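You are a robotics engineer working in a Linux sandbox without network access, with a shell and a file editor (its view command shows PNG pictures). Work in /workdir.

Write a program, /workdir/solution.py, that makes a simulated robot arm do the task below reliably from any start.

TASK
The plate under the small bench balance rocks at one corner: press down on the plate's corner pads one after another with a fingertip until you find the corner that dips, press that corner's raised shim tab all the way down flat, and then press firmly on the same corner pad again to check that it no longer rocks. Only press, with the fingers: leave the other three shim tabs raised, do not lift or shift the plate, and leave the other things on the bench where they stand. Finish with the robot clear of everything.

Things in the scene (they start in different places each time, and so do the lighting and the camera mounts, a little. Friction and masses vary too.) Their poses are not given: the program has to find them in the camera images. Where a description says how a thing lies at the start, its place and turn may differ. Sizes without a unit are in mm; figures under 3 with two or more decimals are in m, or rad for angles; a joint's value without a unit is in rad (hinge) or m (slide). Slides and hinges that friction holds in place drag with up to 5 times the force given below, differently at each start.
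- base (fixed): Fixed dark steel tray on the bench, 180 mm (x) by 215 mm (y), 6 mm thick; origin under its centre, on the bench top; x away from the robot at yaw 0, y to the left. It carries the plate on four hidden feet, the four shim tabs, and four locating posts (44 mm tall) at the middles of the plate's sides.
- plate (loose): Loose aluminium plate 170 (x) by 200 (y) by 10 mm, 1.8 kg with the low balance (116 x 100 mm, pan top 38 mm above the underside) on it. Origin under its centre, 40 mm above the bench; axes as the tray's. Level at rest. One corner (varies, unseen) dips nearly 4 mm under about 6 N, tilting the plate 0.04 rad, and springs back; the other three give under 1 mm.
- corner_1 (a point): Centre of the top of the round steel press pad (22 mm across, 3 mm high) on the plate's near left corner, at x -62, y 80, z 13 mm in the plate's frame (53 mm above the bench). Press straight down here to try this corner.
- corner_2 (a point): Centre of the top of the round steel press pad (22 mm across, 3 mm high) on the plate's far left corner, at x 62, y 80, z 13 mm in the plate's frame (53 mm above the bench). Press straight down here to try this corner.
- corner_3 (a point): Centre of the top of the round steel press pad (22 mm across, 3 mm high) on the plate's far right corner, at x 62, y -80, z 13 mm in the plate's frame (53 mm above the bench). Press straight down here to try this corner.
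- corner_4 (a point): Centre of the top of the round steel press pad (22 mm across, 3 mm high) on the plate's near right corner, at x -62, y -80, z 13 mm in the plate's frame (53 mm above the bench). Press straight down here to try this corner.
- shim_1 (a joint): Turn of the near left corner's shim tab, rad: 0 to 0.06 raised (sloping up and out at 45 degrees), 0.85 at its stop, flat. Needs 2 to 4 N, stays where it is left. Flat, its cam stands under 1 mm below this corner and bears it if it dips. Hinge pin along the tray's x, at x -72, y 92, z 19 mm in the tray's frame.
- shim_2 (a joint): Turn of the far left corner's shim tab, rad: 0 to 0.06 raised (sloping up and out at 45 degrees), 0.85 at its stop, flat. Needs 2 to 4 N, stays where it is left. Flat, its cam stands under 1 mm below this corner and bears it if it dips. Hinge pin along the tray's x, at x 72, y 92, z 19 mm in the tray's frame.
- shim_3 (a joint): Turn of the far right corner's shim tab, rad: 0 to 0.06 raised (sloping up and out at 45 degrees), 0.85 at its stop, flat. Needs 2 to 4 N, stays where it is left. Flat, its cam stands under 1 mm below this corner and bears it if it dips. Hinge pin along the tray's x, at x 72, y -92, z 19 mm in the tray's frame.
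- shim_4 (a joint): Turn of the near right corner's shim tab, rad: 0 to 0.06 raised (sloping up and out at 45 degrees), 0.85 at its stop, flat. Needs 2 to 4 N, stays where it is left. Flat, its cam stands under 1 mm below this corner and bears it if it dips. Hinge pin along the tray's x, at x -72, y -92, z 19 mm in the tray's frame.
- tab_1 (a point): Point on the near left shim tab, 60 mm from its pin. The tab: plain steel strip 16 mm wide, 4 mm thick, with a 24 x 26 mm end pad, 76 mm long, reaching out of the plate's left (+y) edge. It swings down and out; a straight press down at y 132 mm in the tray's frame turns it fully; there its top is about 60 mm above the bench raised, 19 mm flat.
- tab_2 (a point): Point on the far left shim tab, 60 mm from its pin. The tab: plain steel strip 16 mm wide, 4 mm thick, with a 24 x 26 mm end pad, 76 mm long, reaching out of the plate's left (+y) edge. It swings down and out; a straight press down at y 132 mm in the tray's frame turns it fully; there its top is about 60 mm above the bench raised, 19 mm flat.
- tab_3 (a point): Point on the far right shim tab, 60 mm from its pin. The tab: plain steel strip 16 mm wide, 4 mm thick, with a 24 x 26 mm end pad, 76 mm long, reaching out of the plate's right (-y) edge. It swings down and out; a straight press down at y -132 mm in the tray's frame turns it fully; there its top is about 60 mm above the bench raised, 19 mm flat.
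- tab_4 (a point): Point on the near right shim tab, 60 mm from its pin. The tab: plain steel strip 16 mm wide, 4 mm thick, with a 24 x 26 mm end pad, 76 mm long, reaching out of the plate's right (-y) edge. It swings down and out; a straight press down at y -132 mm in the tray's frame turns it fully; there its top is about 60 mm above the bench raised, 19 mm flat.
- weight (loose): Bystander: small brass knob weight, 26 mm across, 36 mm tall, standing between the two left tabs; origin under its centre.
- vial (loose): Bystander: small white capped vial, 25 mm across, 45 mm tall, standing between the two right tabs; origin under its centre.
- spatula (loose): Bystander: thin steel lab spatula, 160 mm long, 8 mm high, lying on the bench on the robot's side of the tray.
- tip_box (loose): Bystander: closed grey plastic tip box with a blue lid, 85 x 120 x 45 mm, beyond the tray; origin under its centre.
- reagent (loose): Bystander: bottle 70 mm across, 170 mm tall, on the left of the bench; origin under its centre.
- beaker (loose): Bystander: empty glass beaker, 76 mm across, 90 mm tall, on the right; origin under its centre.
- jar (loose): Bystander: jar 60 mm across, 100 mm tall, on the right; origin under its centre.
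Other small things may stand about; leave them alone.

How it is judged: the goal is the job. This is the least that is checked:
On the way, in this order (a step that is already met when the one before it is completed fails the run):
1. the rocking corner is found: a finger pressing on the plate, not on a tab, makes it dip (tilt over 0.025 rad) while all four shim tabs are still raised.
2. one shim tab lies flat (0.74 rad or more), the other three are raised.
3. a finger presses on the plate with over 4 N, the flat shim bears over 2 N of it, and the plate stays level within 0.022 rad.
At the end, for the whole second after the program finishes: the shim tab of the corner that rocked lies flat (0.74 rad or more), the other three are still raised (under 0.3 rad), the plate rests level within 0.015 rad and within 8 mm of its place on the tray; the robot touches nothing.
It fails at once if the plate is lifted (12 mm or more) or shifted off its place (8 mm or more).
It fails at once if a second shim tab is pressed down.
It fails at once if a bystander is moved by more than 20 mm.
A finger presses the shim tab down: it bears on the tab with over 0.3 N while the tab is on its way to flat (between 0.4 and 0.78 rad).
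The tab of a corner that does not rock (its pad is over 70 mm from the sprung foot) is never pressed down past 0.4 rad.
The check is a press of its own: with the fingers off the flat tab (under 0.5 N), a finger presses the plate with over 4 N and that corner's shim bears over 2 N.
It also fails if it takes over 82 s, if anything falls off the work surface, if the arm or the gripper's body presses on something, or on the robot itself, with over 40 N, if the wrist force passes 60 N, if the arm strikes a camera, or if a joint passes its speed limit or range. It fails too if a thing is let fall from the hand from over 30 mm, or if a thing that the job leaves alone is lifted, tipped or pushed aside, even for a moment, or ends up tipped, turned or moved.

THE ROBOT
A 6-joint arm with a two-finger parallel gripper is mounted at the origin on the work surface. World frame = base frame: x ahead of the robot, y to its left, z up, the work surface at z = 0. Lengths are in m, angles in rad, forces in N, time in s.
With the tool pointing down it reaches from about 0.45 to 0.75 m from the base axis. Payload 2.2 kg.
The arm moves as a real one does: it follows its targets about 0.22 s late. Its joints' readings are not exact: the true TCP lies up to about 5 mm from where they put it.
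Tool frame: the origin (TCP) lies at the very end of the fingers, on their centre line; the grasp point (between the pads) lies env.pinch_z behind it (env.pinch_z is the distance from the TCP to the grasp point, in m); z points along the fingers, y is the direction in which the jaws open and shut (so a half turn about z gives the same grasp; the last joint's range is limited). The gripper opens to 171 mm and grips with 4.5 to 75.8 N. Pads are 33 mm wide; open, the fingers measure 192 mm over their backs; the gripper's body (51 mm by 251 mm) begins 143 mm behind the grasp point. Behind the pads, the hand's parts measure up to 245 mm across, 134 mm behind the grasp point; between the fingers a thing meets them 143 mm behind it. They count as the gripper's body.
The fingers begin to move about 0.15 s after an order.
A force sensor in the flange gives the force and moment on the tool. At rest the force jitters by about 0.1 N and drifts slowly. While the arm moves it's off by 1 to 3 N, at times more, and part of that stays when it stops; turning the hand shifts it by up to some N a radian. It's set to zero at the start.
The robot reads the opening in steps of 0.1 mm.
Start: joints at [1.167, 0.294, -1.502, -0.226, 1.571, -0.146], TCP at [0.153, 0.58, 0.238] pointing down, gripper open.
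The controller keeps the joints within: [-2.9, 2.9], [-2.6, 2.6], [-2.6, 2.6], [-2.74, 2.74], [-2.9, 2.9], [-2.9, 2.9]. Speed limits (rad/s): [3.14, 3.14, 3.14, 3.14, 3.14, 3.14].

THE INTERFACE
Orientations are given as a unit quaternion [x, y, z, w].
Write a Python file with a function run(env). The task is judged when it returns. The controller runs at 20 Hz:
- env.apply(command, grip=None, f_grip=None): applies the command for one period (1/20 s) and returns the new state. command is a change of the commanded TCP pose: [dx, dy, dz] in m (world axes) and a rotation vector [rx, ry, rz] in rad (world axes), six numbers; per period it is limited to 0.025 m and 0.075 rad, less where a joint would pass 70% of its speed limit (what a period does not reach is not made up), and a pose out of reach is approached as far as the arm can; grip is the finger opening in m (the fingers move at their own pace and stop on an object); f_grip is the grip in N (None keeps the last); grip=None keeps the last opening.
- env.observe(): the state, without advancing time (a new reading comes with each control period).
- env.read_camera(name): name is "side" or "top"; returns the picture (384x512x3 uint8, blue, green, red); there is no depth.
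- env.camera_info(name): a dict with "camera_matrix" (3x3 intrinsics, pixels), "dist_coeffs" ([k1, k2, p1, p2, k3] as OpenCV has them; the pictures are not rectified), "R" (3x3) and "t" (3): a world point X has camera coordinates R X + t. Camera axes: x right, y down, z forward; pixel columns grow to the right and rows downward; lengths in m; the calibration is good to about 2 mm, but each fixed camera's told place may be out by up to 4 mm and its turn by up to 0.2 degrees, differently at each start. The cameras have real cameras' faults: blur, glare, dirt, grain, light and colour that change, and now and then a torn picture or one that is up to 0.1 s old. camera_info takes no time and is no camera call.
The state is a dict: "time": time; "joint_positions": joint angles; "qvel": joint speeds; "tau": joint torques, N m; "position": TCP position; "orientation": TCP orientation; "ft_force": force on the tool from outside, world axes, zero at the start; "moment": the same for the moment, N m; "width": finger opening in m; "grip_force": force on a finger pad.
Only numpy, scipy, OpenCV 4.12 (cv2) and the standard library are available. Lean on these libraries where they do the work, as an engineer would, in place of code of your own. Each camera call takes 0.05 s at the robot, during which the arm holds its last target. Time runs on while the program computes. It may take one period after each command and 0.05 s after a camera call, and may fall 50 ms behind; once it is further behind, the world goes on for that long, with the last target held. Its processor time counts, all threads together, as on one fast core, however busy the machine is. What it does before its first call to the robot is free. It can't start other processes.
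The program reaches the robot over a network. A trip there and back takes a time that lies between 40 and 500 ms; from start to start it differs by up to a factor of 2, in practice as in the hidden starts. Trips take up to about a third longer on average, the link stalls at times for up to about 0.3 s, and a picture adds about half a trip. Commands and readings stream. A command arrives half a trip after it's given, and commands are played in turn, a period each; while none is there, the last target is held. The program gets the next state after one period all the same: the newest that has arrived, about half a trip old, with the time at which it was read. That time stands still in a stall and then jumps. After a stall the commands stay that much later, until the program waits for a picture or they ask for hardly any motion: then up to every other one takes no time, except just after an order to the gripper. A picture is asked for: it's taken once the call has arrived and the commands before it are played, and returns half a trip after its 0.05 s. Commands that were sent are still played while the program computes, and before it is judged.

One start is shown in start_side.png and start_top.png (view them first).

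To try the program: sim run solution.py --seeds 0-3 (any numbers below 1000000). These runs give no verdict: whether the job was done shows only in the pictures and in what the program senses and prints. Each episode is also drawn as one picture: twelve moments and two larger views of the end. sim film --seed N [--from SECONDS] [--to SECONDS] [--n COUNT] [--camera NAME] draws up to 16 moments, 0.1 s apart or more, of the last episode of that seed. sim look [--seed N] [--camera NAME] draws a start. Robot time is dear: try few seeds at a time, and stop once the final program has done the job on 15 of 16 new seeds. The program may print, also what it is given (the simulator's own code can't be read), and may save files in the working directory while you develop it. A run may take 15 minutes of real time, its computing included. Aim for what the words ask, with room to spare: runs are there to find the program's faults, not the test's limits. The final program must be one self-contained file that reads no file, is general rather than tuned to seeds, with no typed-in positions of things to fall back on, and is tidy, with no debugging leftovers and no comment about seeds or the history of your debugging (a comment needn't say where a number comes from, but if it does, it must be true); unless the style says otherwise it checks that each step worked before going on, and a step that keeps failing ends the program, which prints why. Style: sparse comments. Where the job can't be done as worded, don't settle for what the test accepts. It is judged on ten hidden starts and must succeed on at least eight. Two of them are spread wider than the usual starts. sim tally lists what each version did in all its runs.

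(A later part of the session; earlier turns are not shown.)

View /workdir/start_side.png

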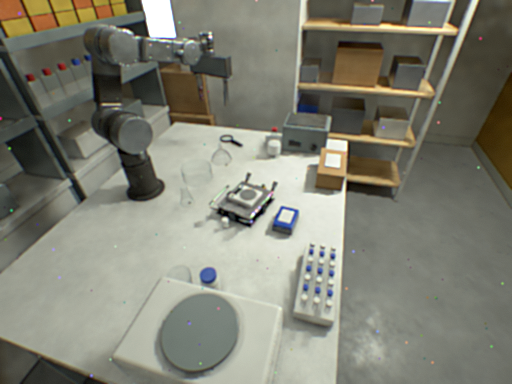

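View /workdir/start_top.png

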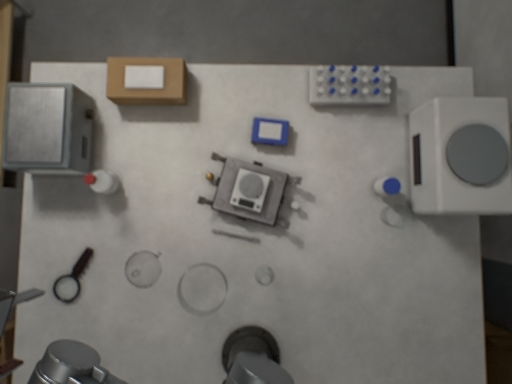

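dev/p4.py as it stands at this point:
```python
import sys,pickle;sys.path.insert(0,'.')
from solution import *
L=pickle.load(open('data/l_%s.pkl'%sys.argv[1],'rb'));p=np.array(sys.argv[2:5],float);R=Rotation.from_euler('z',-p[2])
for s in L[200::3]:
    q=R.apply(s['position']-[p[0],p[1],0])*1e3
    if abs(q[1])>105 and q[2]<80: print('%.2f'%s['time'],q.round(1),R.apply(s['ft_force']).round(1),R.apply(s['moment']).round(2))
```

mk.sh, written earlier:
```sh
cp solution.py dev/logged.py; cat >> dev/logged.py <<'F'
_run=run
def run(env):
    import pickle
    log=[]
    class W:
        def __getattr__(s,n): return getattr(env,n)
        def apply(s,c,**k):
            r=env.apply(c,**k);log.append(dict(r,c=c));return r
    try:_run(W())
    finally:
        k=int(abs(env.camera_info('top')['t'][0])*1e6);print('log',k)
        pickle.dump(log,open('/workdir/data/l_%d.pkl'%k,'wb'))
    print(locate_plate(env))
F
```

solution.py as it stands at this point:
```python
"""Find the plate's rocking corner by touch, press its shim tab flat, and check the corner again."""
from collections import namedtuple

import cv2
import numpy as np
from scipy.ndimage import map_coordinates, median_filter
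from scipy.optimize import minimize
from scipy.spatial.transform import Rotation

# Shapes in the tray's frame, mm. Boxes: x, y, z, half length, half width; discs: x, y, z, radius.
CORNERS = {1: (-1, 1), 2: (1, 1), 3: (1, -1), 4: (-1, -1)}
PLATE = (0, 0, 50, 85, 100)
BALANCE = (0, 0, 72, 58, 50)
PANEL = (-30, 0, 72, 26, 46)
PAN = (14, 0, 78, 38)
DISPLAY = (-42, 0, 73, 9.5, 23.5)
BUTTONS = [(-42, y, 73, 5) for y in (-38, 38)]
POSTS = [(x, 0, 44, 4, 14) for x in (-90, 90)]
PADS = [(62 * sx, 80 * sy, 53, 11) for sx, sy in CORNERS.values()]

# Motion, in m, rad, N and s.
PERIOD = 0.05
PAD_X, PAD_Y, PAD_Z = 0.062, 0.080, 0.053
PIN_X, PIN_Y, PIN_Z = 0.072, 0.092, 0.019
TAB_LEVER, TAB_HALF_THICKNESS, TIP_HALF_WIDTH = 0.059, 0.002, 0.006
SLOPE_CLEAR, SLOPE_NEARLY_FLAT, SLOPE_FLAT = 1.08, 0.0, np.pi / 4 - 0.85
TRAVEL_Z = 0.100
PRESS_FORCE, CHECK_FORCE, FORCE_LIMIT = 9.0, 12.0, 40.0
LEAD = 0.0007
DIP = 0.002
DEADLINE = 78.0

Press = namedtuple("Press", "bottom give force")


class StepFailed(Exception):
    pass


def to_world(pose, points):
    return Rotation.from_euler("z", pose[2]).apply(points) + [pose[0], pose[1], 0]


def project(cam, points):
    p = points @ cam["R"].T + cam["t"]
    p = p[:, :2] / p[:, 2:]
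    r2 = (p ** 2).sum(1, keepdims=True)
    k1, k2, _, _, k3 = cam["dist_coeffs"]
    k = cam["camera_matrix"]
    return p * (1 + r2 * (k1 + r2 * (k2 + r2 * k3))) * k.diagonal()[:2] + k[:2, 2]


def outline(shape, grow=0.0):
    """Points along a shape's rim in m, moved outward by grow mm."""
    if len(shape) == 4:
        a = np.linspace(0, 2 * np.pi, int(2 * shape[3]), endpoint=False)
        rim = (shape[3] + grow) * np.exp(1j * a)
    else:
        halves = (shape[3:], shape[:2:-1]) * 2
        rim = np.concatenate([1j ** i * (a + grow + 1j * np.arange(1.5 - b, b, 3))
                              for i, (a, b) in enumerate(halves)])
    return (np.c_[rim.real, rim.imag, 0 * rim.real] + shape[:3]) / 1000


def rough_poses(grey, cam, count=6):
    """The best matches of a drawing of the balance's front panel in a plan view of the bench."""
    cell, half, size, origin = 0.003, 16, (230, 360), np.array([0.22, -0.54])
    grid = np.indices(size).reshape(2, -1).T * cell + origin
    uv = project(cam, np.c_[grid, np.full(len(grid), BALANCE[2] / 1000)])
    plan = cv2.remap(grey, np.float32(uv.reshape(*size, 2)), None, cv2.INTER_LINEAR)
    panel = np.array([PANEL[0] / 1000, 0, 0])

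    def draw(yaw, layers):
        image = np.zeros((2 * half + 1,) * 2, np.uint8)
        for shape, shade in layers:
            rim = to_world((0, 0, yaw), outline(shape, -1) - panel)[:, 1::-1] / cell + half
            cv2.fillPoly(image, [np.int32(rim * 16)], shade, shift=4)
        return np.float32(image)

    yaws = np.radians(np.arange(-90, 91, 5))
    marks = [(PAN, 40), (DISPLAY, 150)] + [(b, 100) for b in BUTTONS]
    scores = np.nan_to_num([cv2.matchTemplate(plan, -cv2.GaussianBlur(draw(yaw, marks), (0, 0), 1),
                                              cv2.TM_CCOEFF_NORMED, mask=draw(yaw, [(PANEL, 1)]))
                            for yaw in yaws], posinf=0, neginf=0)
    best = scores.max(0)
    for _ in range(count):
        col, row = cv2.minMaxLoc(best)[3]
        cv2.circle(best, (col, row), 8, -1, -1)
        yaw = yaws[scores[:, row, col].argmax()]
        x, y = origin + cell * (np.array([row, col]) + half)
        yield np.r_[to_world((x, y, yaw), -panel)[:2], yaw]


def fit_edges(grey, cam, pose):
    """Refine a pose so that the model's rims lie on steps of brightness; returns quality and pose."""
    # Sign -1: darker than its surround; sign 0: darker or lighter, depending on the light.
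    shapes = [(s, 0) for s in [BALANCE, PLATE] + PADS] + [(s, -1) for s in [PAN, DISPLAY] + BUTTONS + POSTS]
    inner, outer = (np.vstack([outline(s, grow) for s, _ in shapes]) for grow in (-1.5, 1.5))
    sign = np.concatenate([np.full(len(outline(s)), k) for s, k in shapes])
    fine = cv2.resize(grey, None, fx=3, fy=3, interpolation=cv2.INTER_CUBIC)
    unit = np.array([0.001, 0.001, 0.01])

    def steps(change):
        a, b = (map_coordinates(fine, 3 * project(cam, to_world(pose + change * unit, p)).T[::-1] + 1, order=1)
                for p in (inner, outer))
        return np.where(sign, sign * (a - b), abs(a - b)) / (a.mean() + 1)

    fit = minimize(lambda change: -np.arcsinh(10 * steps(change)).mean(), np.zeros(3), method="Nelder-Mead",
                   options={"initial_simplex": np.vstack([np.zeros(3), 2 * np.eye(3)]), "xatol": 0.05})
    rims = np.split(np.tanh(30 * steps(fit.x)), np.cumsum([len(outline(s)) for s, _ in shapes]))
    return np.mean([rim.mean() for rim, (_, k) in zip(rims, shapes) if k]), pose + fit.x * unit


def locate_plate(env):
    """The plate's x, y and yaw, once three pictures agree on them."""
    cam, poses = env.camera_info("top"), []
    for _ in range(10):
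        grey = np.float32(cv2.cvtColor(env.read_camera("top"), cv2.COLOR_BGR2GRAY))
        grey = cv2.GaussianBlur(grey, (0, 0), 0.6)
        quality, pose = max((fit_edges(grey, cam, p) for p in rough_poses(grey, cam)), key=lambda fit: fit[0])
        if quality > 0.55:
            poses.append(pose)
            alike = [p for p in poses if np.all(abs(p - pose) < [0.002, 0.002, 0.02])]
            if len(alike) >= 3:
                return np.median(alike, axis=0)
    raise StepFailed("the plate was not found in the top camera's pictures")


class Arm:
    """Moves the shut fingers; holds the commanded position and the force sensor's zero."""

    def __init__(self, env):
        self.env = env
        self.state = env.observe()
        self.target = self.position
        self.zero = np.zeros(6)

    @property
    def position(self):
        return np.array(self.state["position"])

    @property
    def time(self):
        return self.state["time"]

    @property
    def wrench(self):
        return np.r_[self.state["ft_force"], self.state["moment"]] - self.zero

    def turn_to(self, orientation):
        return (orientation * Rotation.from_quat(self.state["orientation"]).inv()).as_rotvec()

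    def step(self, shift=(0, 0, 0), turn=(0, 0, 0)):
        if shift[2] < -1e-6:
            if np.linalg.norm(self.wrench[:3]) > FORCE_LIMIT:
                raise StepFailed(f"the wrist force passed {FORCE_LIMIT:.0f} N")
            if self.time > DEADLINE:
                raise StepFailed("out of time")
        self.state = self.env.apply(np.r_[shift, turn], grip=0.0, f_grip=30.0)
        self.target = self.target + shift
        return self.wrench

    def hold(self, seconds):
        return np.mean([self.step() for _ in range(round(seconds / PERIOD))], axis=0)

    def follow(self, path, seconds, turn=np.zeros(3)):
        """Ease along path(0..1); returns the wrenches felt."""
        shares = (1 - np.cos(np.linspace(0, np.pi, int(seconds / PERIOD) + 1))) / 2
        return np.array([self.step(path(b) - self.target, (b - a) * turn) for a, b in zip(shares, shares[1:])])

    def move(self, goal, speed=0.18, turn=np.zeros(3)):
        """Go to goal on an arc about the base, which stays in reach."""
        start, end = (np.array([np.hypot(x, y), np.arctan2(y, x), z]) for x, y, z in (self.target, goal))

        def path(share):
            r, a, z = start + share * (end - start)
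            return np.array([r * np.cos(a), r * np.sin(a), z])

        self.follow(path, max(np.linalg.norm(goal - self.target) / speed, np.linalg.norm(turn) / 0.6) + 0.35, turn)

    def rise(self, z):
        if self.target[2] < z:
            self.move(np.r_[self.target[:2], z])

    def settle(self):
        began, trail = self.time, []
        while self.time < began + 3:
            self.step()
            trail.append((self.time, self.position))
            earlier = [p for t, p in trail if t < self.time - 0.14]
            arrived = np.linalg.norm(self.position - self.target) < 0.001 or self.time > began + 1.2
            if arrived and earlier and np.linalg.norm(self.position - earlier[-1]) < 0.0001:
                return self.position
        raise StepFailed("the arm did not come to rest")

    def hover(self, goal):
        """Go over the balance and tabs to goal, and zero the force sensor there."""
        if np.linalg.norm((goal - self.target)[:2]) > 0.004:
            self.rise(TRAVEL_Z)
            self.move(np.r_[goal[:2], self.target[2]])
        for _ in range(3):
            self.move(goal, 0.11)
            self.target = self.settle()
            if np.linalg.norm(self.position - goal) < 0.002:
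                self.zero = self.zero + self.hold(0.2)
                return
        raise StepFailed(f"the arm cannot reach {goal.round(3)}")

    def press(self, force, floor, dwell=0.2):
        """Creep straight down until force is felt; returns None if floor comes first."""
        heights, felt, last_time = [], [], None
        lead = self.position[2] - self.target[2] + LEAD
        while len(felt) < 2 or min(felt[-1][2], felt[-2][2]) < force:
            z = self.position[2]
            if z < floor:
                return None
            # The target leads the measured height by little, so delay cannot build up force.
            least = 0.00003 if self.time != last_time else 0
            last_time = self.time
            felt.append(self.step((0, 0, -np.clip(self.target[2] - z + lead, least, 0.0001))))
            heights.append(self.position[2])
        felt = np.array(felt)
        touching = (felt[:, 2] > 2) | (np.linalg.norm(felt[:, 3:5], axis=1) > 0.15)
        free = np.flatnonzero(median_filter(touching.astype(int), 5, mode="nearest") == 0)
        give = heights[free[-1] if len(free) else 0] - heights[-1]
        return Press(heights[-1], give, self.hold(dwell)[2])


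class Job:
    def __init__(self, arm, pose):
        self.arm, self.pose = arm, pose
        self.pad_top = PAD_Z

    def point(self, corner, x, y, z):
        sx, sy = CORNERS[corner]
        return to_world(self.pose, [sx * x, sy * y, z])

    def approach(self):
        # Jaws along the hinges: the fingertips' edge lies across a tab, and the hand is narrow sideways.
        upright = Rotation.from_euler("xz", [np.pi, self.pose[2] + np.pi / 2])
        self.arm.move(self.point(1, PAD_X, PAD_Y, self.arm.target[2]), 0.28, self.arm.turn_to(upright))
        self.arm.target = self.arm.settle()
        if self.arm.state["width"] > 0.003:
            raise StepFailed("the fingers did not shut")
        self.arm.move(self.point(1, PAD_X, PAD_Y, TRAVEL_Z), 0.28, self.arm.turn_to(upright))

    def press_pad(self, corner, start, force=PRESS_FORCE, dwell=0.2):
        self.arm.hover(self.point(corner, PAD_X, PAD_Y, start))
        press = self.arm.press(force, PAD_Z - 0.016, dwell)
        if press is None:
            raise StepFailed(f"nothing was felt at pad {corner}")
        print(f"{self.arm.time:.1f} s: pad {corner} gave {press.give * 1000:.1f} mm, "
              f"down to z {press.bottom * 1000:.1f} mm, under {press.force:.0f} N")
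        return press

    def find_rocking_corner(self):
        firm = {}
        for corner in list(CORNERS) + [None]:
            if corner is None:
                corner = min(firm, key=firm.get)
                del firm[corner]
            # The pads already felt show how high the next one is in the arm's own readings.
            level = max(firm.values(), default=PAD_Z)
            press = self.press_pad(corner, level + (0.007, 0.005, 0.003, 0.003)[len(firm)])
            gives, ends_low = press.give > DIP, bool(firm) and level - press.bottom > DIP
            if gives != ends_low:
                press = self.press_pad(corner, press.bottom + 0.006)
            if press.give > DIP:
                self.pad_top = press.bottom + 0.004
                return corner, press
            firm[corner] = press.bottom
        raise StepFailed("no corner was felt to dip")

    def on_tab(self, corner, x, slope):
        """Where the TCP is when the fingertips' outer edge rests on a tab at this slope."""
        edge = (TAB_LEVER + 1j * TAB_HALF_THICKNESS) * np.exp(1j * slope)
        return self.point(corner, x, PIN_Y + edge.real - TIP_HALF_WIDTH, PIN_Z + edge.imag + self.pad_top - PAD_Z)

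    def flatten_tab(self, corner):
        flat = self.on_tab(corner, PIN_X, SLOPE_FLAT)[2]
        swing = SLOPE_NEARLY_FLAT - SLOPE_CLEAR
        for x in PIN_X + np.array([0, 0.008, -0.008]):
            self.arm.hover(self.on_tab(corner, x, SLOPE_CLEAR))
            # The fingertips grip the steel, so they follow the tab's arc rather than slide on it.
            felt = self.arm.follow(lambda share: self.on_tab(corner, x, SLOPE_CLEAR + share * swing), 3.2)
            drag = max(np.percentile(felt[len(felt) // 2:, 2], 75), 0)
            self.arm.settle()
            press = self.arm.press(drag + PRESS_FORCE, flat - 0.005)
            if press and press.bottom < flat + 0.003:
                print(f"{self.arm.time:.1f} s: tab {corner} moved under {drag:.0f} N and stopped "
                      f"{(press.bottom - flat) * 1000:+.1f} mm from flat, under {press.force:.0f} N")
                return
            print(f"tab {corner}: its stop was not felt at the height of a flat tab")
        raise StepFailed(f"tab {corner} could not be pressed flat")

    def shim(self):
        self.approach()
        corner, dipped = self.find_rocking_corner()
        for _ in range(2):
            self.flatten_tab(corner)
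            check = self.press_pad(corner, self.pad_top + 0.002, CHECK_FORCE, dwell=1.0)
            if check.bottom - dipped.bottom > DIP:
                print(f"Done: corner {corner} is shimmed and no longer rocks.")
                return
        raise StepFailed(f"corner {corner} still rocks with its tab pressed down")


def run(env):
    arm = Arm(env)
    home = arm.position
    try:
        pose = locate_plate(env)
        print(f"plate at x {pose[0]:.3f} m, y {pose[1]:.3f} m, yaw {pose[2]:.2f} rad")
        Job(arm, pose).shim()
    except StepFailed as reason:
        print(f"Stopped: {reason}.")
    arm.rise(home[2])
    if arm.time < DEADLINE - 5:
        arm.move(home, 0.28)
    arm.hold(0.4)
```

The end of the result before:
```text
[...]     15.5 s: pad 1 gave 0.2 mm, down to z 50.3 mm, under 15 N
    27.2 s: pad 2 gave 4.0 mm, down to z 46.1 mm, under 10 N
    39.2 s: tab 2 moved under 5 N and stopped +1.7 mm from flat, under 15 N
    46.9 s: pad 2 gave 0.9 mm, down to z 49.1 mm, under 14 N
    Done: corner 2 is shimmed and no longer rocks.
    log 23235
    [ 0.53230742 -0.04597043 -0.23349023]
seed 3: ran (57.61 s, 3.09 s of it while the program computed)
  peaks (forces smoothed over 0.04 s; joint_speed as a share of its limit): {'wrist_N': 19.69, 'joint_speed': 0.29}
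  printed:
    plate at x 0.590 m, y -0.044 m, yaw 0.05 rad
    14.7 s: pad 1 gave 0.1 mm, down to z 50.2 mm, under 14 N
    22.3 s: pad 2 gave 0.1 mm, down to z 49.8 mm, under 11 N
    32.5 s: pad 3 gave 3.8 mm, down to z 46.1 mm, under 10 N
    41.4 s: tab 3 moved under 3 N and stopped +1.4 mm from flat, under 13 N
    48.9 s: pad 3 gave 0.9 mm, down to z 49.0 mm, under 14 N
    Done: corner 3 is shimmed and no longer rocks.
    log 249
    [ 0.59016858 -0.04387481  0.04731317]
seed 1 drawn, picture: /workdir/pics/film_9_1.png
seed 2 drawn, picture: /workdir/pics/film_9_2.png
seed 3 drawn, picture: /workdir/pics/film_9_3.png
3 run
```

```bash
cd /workdir; python3 dev/p4.py 9913 .5298 .1277 .2537 | sed -n '8,60p'; echo; python3 dev/p4.py 23235 .5323 -.046 -.2335 | sed -n '10,60p'; echo;  python3 dev/p4.py 249 .5902 -.0439 .0473 | sed -n '10,60p'
```

```text
26.80 [-71.9 112.3  69.8] [1.3 0.5 0.1] [-0.    0.02 -0.03]
26.96 [-71.9 112.3  69.8] [ 1.7  0.6 -0.2] [-0.    0.   -0.02]
27.10 [-71.9 112.3  69.7] [ 1.7  0.6 -0.4] [-0.01  0.01 -0.02]
27.26 [-71.9 112.3  69.7] [ 1.3  0.5 -0.4] [-0.01  0.   -0.02]
27.41 [-71.9 112.5  69.4] [ 1.6  1.4 -0.1] [-0.01  0.01 -0.02]
27.55 [-72.  113.5  68.8] [ 1.6  0.7 -0. ] [-0.01  0.01 -0.02]
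27.70 [-72.2 115.   67.8] [2.  0.8 0.4] [-0.01  0.   -0.03]
27.83 [-72.5 116.7  66.6] [2.  1.2 0.4] [-0.    0.   -0.01]
28.00 [-72.1 118.4  65.1] [-2.4 -1.9  5.6] [-0.65  1.18  0.03]
28.16 [-72.2 120.8  62.8] [-1.3 -2.4  3.3] [-1.07  0.94  0.02]
28.30 [-72.3 123.1  60.3] [-0.6 -4.3  2.1] [-1.49  0.8   0.01]
28.45 [-72.3 125.6  57.2] [-1.1 -5.6  2. ] [-1.78  0.73  0.01]
28.61 [-72.1 128.6  53.9] [-0.1 -5.8  2.2] [-1.79  0.6   0.  ]
28.75 [-71.8 131.2  50.8] [-0.5 -5.4  2.7] [-1.76  0.55  0.01]
28.91 [-71.5 134.   46.9] [ 0.2 -5.   2.5] [-1.7   0.51 -0.  ]
29.03 [-71.3 135.9  43.7] [ 0.5 -4.7  3.8] [-1.62  0.51  0.  ]
29.20 [-71.  138.2  39.3] [-0.5 -4.3  3.4] [-1.51  0.57  0.  ]
29.35 [-70.7 139.9  35.5] [-1.  -4.2  3.7] [-1.39  0.66  0.03]
29.49 [-70.4 141.3  32.1] [-0.6 -3.3  4.4] [-1.29  0.69  0.01]
29.63 [-70.3 142.2  29. ] [ 0.1 -4.2  4.3] [-1.26  0.65  0.02]
29.80 [-70.2 143.1  25.7] [-0.  -3.8  3.6] [-1.32  0.38  0.01]
29.95 [-70.3 143.9  23.4] [ 2.8 -3.4  4. ] [-1.3  -0.13 -0.01]
30.11 [-70.6 144.7  21.4] [ 2.6 -3.   5.2] [-1.15 -0.5  -0.02]
30.25 [-70.9 145.1  20.2] [ 4.4 -1.6  4.6] [-1.01 -0.75 -0.05]
30.41 [-71.1 145.4  19.4] [ 5.4 -1.1  4.6] [-0.82 -0.93 -0.06]
30.55 [-71.3 145.5  19.2] [ 5.9 -0.5  4.8] [-0.67 -1.03 -0.05]
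30.70 [-71.5 145.6  19. ] [6.1 0.1 4.4] [-0.57 -1.1  -0.05]
30.85 [-71.6 145.6  18.9] [6.  0.1 4.9] [-0.43 -1.15 -0.06]
30.99 [-71.6 145.6  18.9] [6.5 0.2 4.7] [-0.3  -1.2  -0.06]
31.15 [-71.6 145.6  18.9] [6.7 1.5 4.7] [-0.14 -1.26 -0.06]
31.30 [-71.6 145.6  18.9] [6.6 1.2 5.1] [-0.02 -1.25 -0.06]
31.46 [-71.7 145.6  18.6] [6.6 2.  6.7] [ 0.03 -1.29 -0.01]
31.60 [-71.7 145.6  18.4] [5.5 1.7 6.9] [ 0.01 -1.19  0.02]
31.76 [-71.7 145.6  18.2] [5.7 2.1 7.3] [-0.01 -1.09  0.03]
31.89 [-71.7 145.6  18. ] [5.1 2.1 7.3] [-0.   -1.05  0.02]
32.05 [-71.7 145.6  17.7] [5.1 2.  7.5] [ 0.01 -1.06  0.04]
32.21 [-71.7 145.6  17.5] [4.9 1.9 7.6] [ 0.   -1.04  0.03]
32.35 [-71.7 145.7  17.3] [4.8 2.  7.8] [ 0.01 -1.03  0.04]
32.50 [-71.7 145.7  17. ] [4.7 2.  7.7] [ 0.01 -1.03  0.04]
32.63 [-71.7 145.7  16.8] [4.6 1.7 7.8] [ 0.01 -1.02  0.04]
32.80 [-71.7 145.7  16.6] [4.6 2.1 8.1] [ 0.   -1.01  0.03]
32.96 [-71.7 145.7  16.3] [4.4 2.  8.6] [ 0.   -0.92  0.03]
33.10 [-71.6 145.7  16.3] [ 2.   1.9 11.8] [-0.1  -0.29  0.01]
33.25 [-71.5 145.7  16.2] [-0.1  1.4 15.5] [-0.17  0.37 -0.04]
33.39 [-71.5 145.7  16.2] [-1.7  1.1 18. ] [-0.25  0.87 -0.05]
33.55 [-71.4 145.7  16.2] [-2.7  1.6 19.6] [-0.29  1.18 -0.08]
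33.70 [-71.4 145.7  16.2] [-3.4  1.5 19.8] [-0.31  1.24 -0.08]
33.85 [-74.  145.3  16.4] [5.1 1.1 2.2] [ 0.04 -0.76  0.02]
34.01 [-77.7 145.1  26.7] [ 1.5  0.6 -1.3] [ 0.01 -0.03 -0.03]
34.15 [-76.7 145.2  46.7] [ 1.4  1.7 -0.6] [ 0.02 -0.02 -0.02]
34.28 [-75.9 145.3  67.3] [0.8 1.2 0.1] [ 0.01 -0.01 -0.02]

30.60 [ 71.7 112.3  69. ] [-0.1 -0.5  0.2] [-0.01 -0.01 -0.01]
30.63 [ 71.7 112.3  69. ] [-0.8 -0.8  0.2] [-0.01 -0.   -0.01]
30.90 [ 71.3 113.   68.2] [ 0.2 -1.1  0.5] [-0.01 -0.   -0.02]
31.04 [ 71.1 113.3  67.9] [-0.2 -0.8  0.1] [ 0.    0.   -0.01]
31.20 [ 71.3 113.9  67.8] [ 0.5 -0.9 -0.1] [-0.01  0.01 -0.02]
31.35 [ 71.5 115.5  67.1] [ 0.5 -1.1 -0.2] [-0.    0.02  0.  ]
31.48 [ 71.5 117.3  66. ] [ 0.3 -0.3 -0.6] [-0.01  0.01  0.  ]
31.63 [ 71.6 119.7  64.5] [ 0.1 -0.3 -0.1] [-0.01  0.    0.  ]
31.80 [ 72.2 121.7  62.8] [-3.9 -3.9  6.2] [-0.87  1.36  0.09]
31.94 [ 72.1 124.1  60.4] [-4.6 -4.2  5.6] [-0.98  1.2   0.06]
32.10 [ 72.  126.9  57.1] [-3.8 -4.8  4.4] [-1.06  1.1   0.06]
32.24 [ 72.  129.4  53.8] [-3.7 -4.9  4.9] [-1.2   1.06  0.07]
32.39 [ 71.9 131.9  50. ] [-4.1 -4.8  4.2] [-1.31  1.05  0.05]
32.48 [ 71.9 133.2  47.8] [-4.2 -5.6  5. ] [-1.39  1.06  0.06]
32.69 [ 71.9 136.1  41.8] [-3.3 -5.9  4.5] [-1.53  1.07  0.07]
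32.84 [ 71.9 137.7  37.7] [-5.  -5.1  4.7] [-1.65  1.14  0.07]
32.99 [ 72.1 139.2  33.9] [-3.6 -6.4  4.9] [-1.59  1.04  0.06]
33.14 [ 72.3 140.4  30.4] [-3.3 -6.4  4.3] [-1.54  0.98  0.06]
33.30 [ 72.5 141.3  27. ] [-2.8 -5.7  5.3] [-1.47  0.92  0.07]
33.44 [ 72.6 141.9  24.3] [-2.3 -5.3  5.5] [-1.42  0.9   0.07]
33.60 [ 72.7 142.3  21.9] [-3.1 -4.8  6.4] [-1.34  0.86  0.06]
33.74 [ 72.8 142.6  20.3] [-3.2 -5.7  6.3] [-1.29  0.86  0.04]
33.90 [ 72.9 142.8  19.2] [-2.9 -5.3  6.2] [-1.23  0.86  0.04]
34.04 [ 72.9 142.9  18.8] [-2.1 -4.8  5.8] [-1.2   0.89  0.03]
34.18 [ 72.9 142.9  18.7] [-2.6 -5.1  5.7] [-1.2   0.9   0.04]
34.35 [ 72.9 142.9  18.7] [-2.4 -5.   5.9] [-1.2   0.91  0.03]
34.47 [ 72.9 142.9  18.7] [-2.2 -4.8  5.8] [-1.21  0.91  0.04]
34.63 [ 72.9 142.9  18.7] [-2.4 -4.6  5.8] [-1.2   0.92  0.04]
34.79 [ 72.9 142.9  18.7] [-2.5 -5.2  5.8] [-1.2   0.91  0.04]
34.95 [ 72.9 142.9  18.7] [-2.4 -5.   5.6] [-1.2   0.92  0.04]
35.09 [ 72.9 142.9  18.6] [-2.3 -5.1  5.8] [-1.21  0.94  0.04]
35.23 [ 72.9 142.9  18.4] [-2.4 -4.8  5.8] [-1.21  0.96  0.04]
35.38 [ 72.9 142.9  18.1] [-2.2 -5.4  6.1] [-1.23  1.01  0.03]
35.54 [ 73. 143.  18.] [-3.  -4.8  6. ] [-1.21  1.06  0.03]
35.69 [ 73.  143.   17.8] [-3.2 -4.8  6.9] [-1.3   1.32  0.01]
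35.85 [ 73.  143.   17.7] [-4.2 -5.   8.9] [-1.43  1.61 -0.03]
36.00 [ 73.1 143.   17.6] [-4.7 -4.7  9.3] [-1.49  1.76 -0.05]
36.13 [ 73.1 143.   17.5] [-5.6 -4.9  9.6] [-1.53  1.84 -0.05]
36.27 [ 73.1 143.   17.3] [-5.9 -4.8  9.3] [-1.53  1.88 -0.06]
36.44 [ 73.1 143.   17.2] [-6.5 -5.3  9.9] [-1.55  1.92 -0.06]
36.59 [ 73.1 143.   17.1] [-5.9 -5.1 10.1] [-1.55  1.94 -0.08]
36.74 [ 73.1 143.1  17. ] [-6.3 -5.3 10.5] [-1.55  1.95 -0.08]
36.90 [ 73.1 143.1  16.9] [-6.5 -5.2 10. ] [-1.56  1.99 -0.08]
37.04 [ 73.1 143.1  16.8] [-6.3 -5.1 10.4] [-1.55  1.99 -0.09]
37.20 [ 73.1 143.1  16.7] [-6.4 -5.1 10.1] [-1.56  2.01 -0.08]
37.33 [ 73.1 143.1  16.7] [-6.3 -4.7 10.3] [-1.56  2.02 -0.08]
37.48 [ 73.1 143.1  16.6] [-6.2 -4.5 10.5] [-1.57  2.04 -0.08]
37.59 [ 73.1 143.1  16.5] [-6.3 -5.1 10.7] [-1.58  2.04 -0.07]
37.59 [ 73.1 143.1  16.5] [-6.3 -5.1 10.7] [-1.58  2.04 -0.07]
37.94 [ 73.1 143.1  16.3] [-6.6 -5.1 11. ] [-1.57  2.06 -0.09]
38.09 [ 73.1 143.1  16.3] [-6.6 -5.1 10.9] [-1.58  2.06 -0.09]

35.86 [  71.8 -112.1   69. ] [ 0.  -0.6 -1. ] [-0.01  0.    0.  ]
36.01 [  71.7 -112.5   68.6] [-0.   0.  -0.6] [-0.01  0.01  0.  ]
36.15 [  71.2 -113.4   67.6] [-1.2  0.1 -0.9] [-0.01  0.04  0.01]
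36.31 [  71.6 -115.2   67.1] [-0.4  0.6 -0.7] [-0.    0.    0.01]
36.46 [  71.8 -117.3   66. ] [-1.1 -0.1 -0.3] [0.01 0.01 0.01]
36.61 [  72.  -119.    64.5] [-2.4  2.5  2.4] [ 0.59  0.59 -0.04]
36.74 [  71.9 -121.2   62.3] [-1.9  2.7  0.5] [ 0.86  0.49 -0.04]
36.91 [  71.9 -124.1   59.3] [-1.9  4.3  0.9] [ 1.19  0.35 -0.02]
37.06 [  72.2 -127.7   56.8] [0.3 4.3 0.4] [ 1.19  0.16 -0.01]
37.21 [  72.3 -131.2   53.8] [-0.   4.6  0.8] [ 1.15  0.02 -0.01]
37.36 [  72.2 -134.2   50.2] [1.  3.5 1.9] [ 1.11 -0.06 -0.  ]
37.51 [  72.1 -136.9   46.3] [0.9 3.9 1.7] [ 1.06 -0.09 -0.01]
37.66 [  72.  -139.2   42.2] [0.7 3.  1.6] [ 1.   -0.11 -0.  ]
37.81 [  72.  -141.    38.1] [-0.   3.6  2.4] [ 0.97 -0.11  0.  ]
37.95 [  71.9 -142.4   34.3] [-0.2  4.   1.3] [ 0.92 -0.09  0.  ]
38.10 [  71.9 -143.5   30.6] [-0.1  3.2  1.7] [ 0.89 -0.09  0.  ]
38.26 [  71.9 -144.3   27. ] [-0.1  2.2  2.4] [ 0.83 -0.08  0.  ]
38.39 [  71.8 -144.8   24.4] [0.1 3.3 1.9] [ 0.81 -0.07 -0.01]
38.56 [  71.8 -145.2   21.8] [0.3 1.8 2.6] [ 0.77  0.   -0.01]
38.71 [  71.9 -145.3   20. ] [0.2 2.6 2.1] [ 0.76  0.08 -0.02]
38.85 [  71.9 -145.3   18.9] [-0.6  2.6  2.1] [ 0.74  0.19 -0.02]
39.01 [  71.9 -145.4   18.5] [-1.4  2.5  2.6] [ 0.69  0.28 -0.02]
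39.15 [  71.9 -145.5   18.4] [-1.6  2.6  3.2] [ 0.66  0.36 -0.01]
39.31 [  71.9 -145.5   18.4] [-1.3  2.   3.3] [ 0.59  0.36 -0.01]
39.46 [  71.9 -145.5   18.3] [-1.4  2.2  3.5] [ 0.57  0.41 -0.01]
39.61 [  72.  -145.5   18.1] [-2.   2.1  5.1] [0.57 0.5  0.01]
39.75 [  72.  -145.5   17.9] [-1.6  1.4  5.2] [0.51 0.48 0.01]
39.90 [  72.  -145.5   17.5] [-1.9  1.3  4.9] [0.44 0.42 0.01]
40.06 [  71.9 -145.5   17.2] [-1.7  1.   4.9] [0.36 0.34 0.  ]
40.20 [  71.9 -145.5   16.9] [-1.8  0.3  5.2] [0.29 0.28 0.01]
40.36 [  71.9 -145.5   16.6] [-1.6  0.2  4.6] [ 0.23  0.2  -0.  ]
40.51 [  71.9 -145.5   16.3] [-1.  -0.3  4.9] [ 0.21  0.2  -0.  ]
40.66 [  71.9 -145.5   16. ] [-0.7  0.   4.9] [0.21 0.2  0.01]
40.81 [  72.  -145.5   15.8] [-2.6  0.9  6. ] [0.37 0.48 0.02]
40.95 [  72.  -145.6   15.7] [-4.1  1.4  8.6] [0.6  1.03 0.04]
41.10 [  72.1 -145.6   15.7] [-5.9  2.  10.8] [0.82 1.56 0.06]
41.24 [  72.1 -145.6   15.7] [-7.1  2.6 12.1] [0.93 1.85 0.08]
41.41 [  72.2 -145.6   15.7] [-7.4  3.1 12.6] [1.03 2.08 0.08]
41.56 [  72.2 -145.6   15.7] [-8.   3.  13.3] [1.09 2.18 0.09]
41.71 [  72.1 -145.6   15.7] [-5.8  1.4  9.8] [0.68 1.38 0.07]
41.86 [  68.4 -143.9   18.4] [-0.9 -1.7 -2.8] [0.01 0.05 0.  ]
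42.00 [  70.5 -144.9   37.8] [-0.6  0.  -1.5] [-0.04 -0.01 -0.01]
42.16 [  71.9 -145.5   63.6] [ 0.1  0.9 -0.8] [0.   0.03 0.01]
```

```bash
cd /workdir; python3 - <<'E'
s=open('solution.py').read()
def rep(a,b):
    global s
    assert s.count(a)==1,a
    s=s.replace(a,b)
rep("0.059, 0.002, 0.006","0.064, 0.002, 0.0165")
rep("1.08, 0.0, np.pi / 4 - 0.85\n","1.08, -0.01, np.pi / 4 - 0.85\nLEAN = 0.10\n")
rep("        self.zero = np.zeros(6)\n","        self.lean = np.zeros(3)\n        self.zero = np.zeros(6)\n")
rep("holds the commanded position and","holds the commanded position and lean, and")
rep("def hover(self, goal):","def hover(self, goal, lean=np.zeros(3)):")
rep("            self.move(np.r_[goal[:2], self.target[2]])\n","            self.move(np.r_[goal[:2], self.target[2]], turn=lean - self.lean)\n            self.lean = lean\n")
rep('''        edge = (TAB_LEVER + 1j * TAB_HALF_THICKNESS) * np.exp(1j * slope)
        return self.point(corner, x, PIN_Y + edge.real - TIP_HALF_WIDTH, PIN_Z + edge.imag + self.pad_top - PAD_Z)
''','''        tcp = (TAB_LEVER + 1j * TAB_HALF_THICKNESS) * np.exp(1j * slope) - TIP_HALF_WIDTH * np.exp(-1j * LEAN)
        return self.point(corner, x, PIN_Y + tcp.real, PIN_Z + tcp.imag + self.pad_top - PAD_Z)
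''')
rep('''        for x in PIN_X + np''','''        # Leaning outward keeps the outer edge, and so the long lever, on the tab down to its stop.
        lean = to_world((0, 0, self.pose[2]), [-CORNERS[corner][1] * LEAN, 0, 0])
        for x in PIN_X + np''')
rep("self.on_tab(corner, x, SLOPE_CLEAR))\n","self.on_tab(corner, x, SLOPE_CLEAR), lean)\n")
rep("DIP = 0.002\n","DIP, FULL_DIP = 0.002, 0.004\n")
rep("press.bottom + 0.004","press.bottom + FULL_DIP")
rep("press.bottom + 0.006","press.bottom + FULL_DIP + 0.002")
open('solution.py','w').write(s)
E
sh dev/mk.sh; sim run dev/logged.py --seeds 2; sim run dev/logged.py --seeds 4-5;  python3 dev/p4.py 23235 .5323 -.046 -.2335 | head -60
```

```text
seed 2: ran (55.99 s, 3.18 s of it while the program computed)
  peaks (forces smoothed over 0.04 s; joint_speed as a share of its limit): {'wrist_N': 21.65, 'joint_speed': 0.3}
  printed:
    plate at x 0.532 m, y -0.046 m, yaw -0.23 rad
    15.5 s: pad 1 gave 0.2 mm, down to z 50.3 mm, under 15 N
    27.2 s: pad 2 gave 4.0 mm, down to z 46.1 mm, under 10 N
    40.0 s: tab 2 moved under 6 N and stopped +0.5 mm from flat, under 16 N
    47.4 s: pad 2 gave 0.9 mm, down to z 49.1 mm, under 14 N
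    Done: corner 2 is shimmed and no longer rocks.
    log 23235
    [ 0.53229523 -0.04603937 -0.23158814]
seed 2 drawn, picture: /workdir/pics/film_10_2.png
1 run
seed 4: ran (48.77 s, 3.05 s of it while the program computed)
  peaks (forces smoothed over 0.04 s; joint_speed as a share of its limit): {'wrist_N': 19.44, 'joint_speed': 0.29}
  printed:
    plate at x 0.524 m, y 0.075 m, yaw -0.24 rad
    13.9 s: pad 1 gave 0.2 mm, down to z 50.3 mm, under 15 N
    24.2 s: pad 2 gave 3.7 mm, down to z 46.3 mm, under 10 N
    33.8 s: tab 2 moved under 4 N and stopped +0.4 mm from flat, under 14 N
    41.0 s: pad 2 gave 0.9 mm, down to z 49.1 mm, under 14 N
    Done: corner 2 is shimmed and no longer rocks.
    log 2993
    [ 0.52382786  0.07535342 -0.24065758]
seed 5: ran (63.24 s, 3.32 s of it while the program computed)
  peaks (forces smoothed over 0.04 s; joint_speed as a share of its limit): {'wrist_N': 23.85, 'joint_speed': 0.27}
  printed:
    plate at x 0.578 m, y 0.063 m, yaw -0.12 rad
    15.5 s: pad 1 gave 0.1 mm, down to z 50.2 mm, under 13 N
    23.6 s: pad 2 gave 0.1 mm, down to z 49.8 mm, under 10 N
    30.3 s: pad 3 gave 0.2 mm, down to z 49.9 mm, under 11 N
    38.7 s: pad 4 gave 3.9 mm, down to z 46.6 mm, under 14 N
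    48.0 s: tab 4 moved under 6 N and stopped +0.7 mm from flat, under 17 N
    54.8 s: pad 4 gave 0.9 mm, down to z 49.5 mm, under 19 N
    Done: corner 4 is shimmed and no longer rocks.
    log 3089
    [ 0.57786999  0.06328932 -0.12330032]
seed 4 drawn, picture: /workdir/pics/film_12_4.png
seed 5 drawn, picture: /workdir/pics/film_12_5.png
2 run
30.90 [ 71.  105.3  73.8] [ 0.2 -1.   0.5] [ 0.16  0.   -0.01]
31.04 [ 71.2 105.8  73.7] [-0.1 -0.5 -0.2] [ 0.17  0.   -0.01]
31.20 [ 71.7 106.6  73.7] [ 0.5 -0.7 -0.2] [ 0.15  0.01 -0.01]
31.35 [ 71.6 108.4  72.6] [ 0.5 -1.  -0.2] [0.16 0.02 0.  ]
31.48 [ 71.6 110.5  71.3] [ 0.3 -0.2 -0.5] [0.16 0.01 0.  ]
31.63 [ 71.7 113.3  69.5] [ 0.1 -0.3 -0. ] [0.16 0.   0.  ]
31.80 [ 71.7 116.7  66.8] [ 0.7 -0.6 -0.1] [0.16 0.01 0.01]
31.94 [ 71.6 119.8  64. ] [-0.6 -0.5  0.2] [ 0.17  0.   -0.01]
32.10 [ 72.1 122.4  61.1] [-4.1 -3.3  5.5] [-0.63  1.15 -0.05]
32.24 [ 72.1 125.4  57.6] [-4.4 -3.   6.6] [-0.67  1.26 -0.05]
32.39 [ 72.1 128.5  53.4] [-4.9 -2.3  6. ] [-0.6   1.27 -0.07]
32.48 [ 72.1 130.   51. ] [-4.8 -2.8  6.7] [-0.59  1.26 -0.06]
32.69 [ 72.  133.5  44.5] [-3.8 -2.5  6.2] [-0.55  1.24 -0.05]
32.84 [ 72.  135.4  40. ] [-5.4 -1.3  6.2] [-0.54  1.23 -0.05]
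32.99 [ 72.  136.8  35.7] [-4.3 -2.8  6.2] [-0.53  1.24 -0.06]
33.14 [ 71.9 137.8  31.7] [-4.2 -2.9  5.3] [-0.53  1.26 -0.06]
33.30 [ 71.9 138.6  27.9] [-4.  -2.4  6.1] [-0.53  1.28 -0.05]
33.44 [ 71.9 139.   25. ] [-3.9 -2.2  6.1] [-0.57  1.38 -0.05]
33.60 [ 72.  139.2  22.5] [-5.2 -2.2  7. ] [-0.6   1.48 -0.06]
33.74 [ 72.  139.3  20.8] [-5.7 -3.4  6.7] [-0.64  1.58 -0.08]
33.90 [ 72.  139.4  19.8] [-5.6 -3.3  6.5] [-0.67  1.65 -0.08]
34.04 [ 72.  139.4  19.5] [-4.2 -2.8  5.6] [-0.59  1.48 -0.08]
34.18 [ 72.4 139.7  19.5] [-1.8 -1.9  2.5] [-0.29  0.6  -0.03]
34.35 [ 72.3 139.7  19.5] [-1.1 -1.9  3.4] [-0.34  0.46 -0.03]
34.47 [ 72.3 139.7  19.5] [-0.4 -1.8  3.7] [-0.36  0.37 -0.02]
34.63 [ 72.3 139.7  19.5] [-0.5 -1.7  4.1] [-0.4   0.31 -0.01]
34.79 [ 72.3 139.7  19.4] [-1.  -2.8  5.8] [-0.51  0.43 -0.02]
34.95 [ 72.3 139.7  19.2] [-1.2 -2.8  5.8] [-0.55  0.49 -0.02]
35.09 [ 72.3 139.7  19.1] [-1.2 -2.9  6.1] [-0.56  0.49 -0.02]
35.23 [ 72.3 139.7  19. ] [-1.2 -2.6  6. ] [-0.56  0.5  -0.02]
35.38 [ 72.3 139.7  18.8] [-0.8 -3.3  6.1] [-0.56  0.49 -0.03]
35.54 [ 72.3 139.7  18.6] [-1.3 -2.7  5.7] [-0.55  0.5  -0.02]
35.69 [ 72.3 139.7  18.5] [-0.7 -2.6  5.5] [-0.56  0.51 -0.02]
35.85 [ 72.3 139.7  18.3] [-0.7 -2.6  6.3] [-0.56  0.51 -0.02]
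36.00 [ 72.3 139.7  18.2] [-0.6 -2.2  6.1] [-0.56  0.52 -0.02]
36.13 [ 72.3 139.8  18.1] [-1.3 -2.4  6.1] [-0.56  0.51 -0.02]
36.27 [ 72.3 139.8  17.9] [-1.5 -2.2  5.7] [-0.56  0.51 -0.01]
36.44 [ 72.3 139.7  17.8] [-1.9 -2.7  6.2] [-0.56  0.51 -0.01]
36.59 [ 72.3 139.8  17.6] [-1.2 -2.5  6.3] [-0.55  0.51 -0.02]
36.74 [ 72.3 139.8  17.5] [-1.6 -2.7  6.6] [-0.55  0.5  -0.02]
36.90 [ 72.3 139.8  17.3] [-1.6 -2.6  6. ] [-0.55  0.52 -0.02]
37.04 [ 72.3 139.7  17.2] [-1.4 -2.5  6.5] [-0.55  0.51 -0.02]
37.20 [ 72.3 139.7  17. ] [-1.4 -2.4  6.1] [-0.56  0.52 -0.02]
37.33 [ 72.3 139.7  16.9] [-1.3 -2.   6.3] [-0.56  0.51 -0.01]
37.48 [ 72.3 139.7  16.8] [-1.2 -1.8  6.5] [-0.57  0.53 -0.01]
37.59 [ 72.3 139.7  16.7] [-1.3 -2.4  6.7] [-0.58  0.52 -0.  ]
37.59 [ 72.3 139.7  16.7] [-1.3 -2.4  6.7] [-0.58  0.52 -0.  ]
37.94 [ 72.3 139.7  16.4] [-1.4 -2.4  7. ] [-0.57  0.52 -0.02]
38.09 [ 72.3 139.7  16.3] [-1.4 -2.4  6.8] [-0.57  0.52 -0.02]
38.25 [ 72.4 139.7  16.3] [-2.4 -2.5  8.4] [-0.68  0.8  -0.03]
38.40 [ 72.4 139.7  16.2] [-2.9 -3.   9.5] [-0.77  1.08 -0.05]
38.53 [ 72.5 139.7  16.2] [-3.7 -3.4 10.1] [-0.83  1.26 -0.06]
38.69 [ 72.5 139.7  16.2] [-4.3 -3.6 11. ] [-0.89  1.42 -0.06]
38.85 [ 72.5 139.7  16.2] [-4.9 -3.4 11.6] [-0.95  1.6  -0.07]
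39.00 [ 72.6 139.7  16.2] [-5.6 -3.5 12.6] [-1.03  1.74 -0.08]
39.14 [ 72.6 139.7  16.2] [-6.2 -3.7 13.1] [-1.11  1.89 -0.09]
39.29 [ 72.6 139.7  16.1] [-6.5 -4.1 13.8] [-1.16  2.06 -0.1 ]
39.44 [ 72.6 139.7  16.1] [-6.8 -4.5 14.4] [-1.22  2.22 -0.12]
39.58 [ 72.7 139.7  16.1] [-7.6 -4.7 15.1] [-1.27  2.36 -0.12]
39.74 [ 72.7 139.7  16.1] [-8.4 -4.7 15.7] [-1.35  2.55 -0.13]
```

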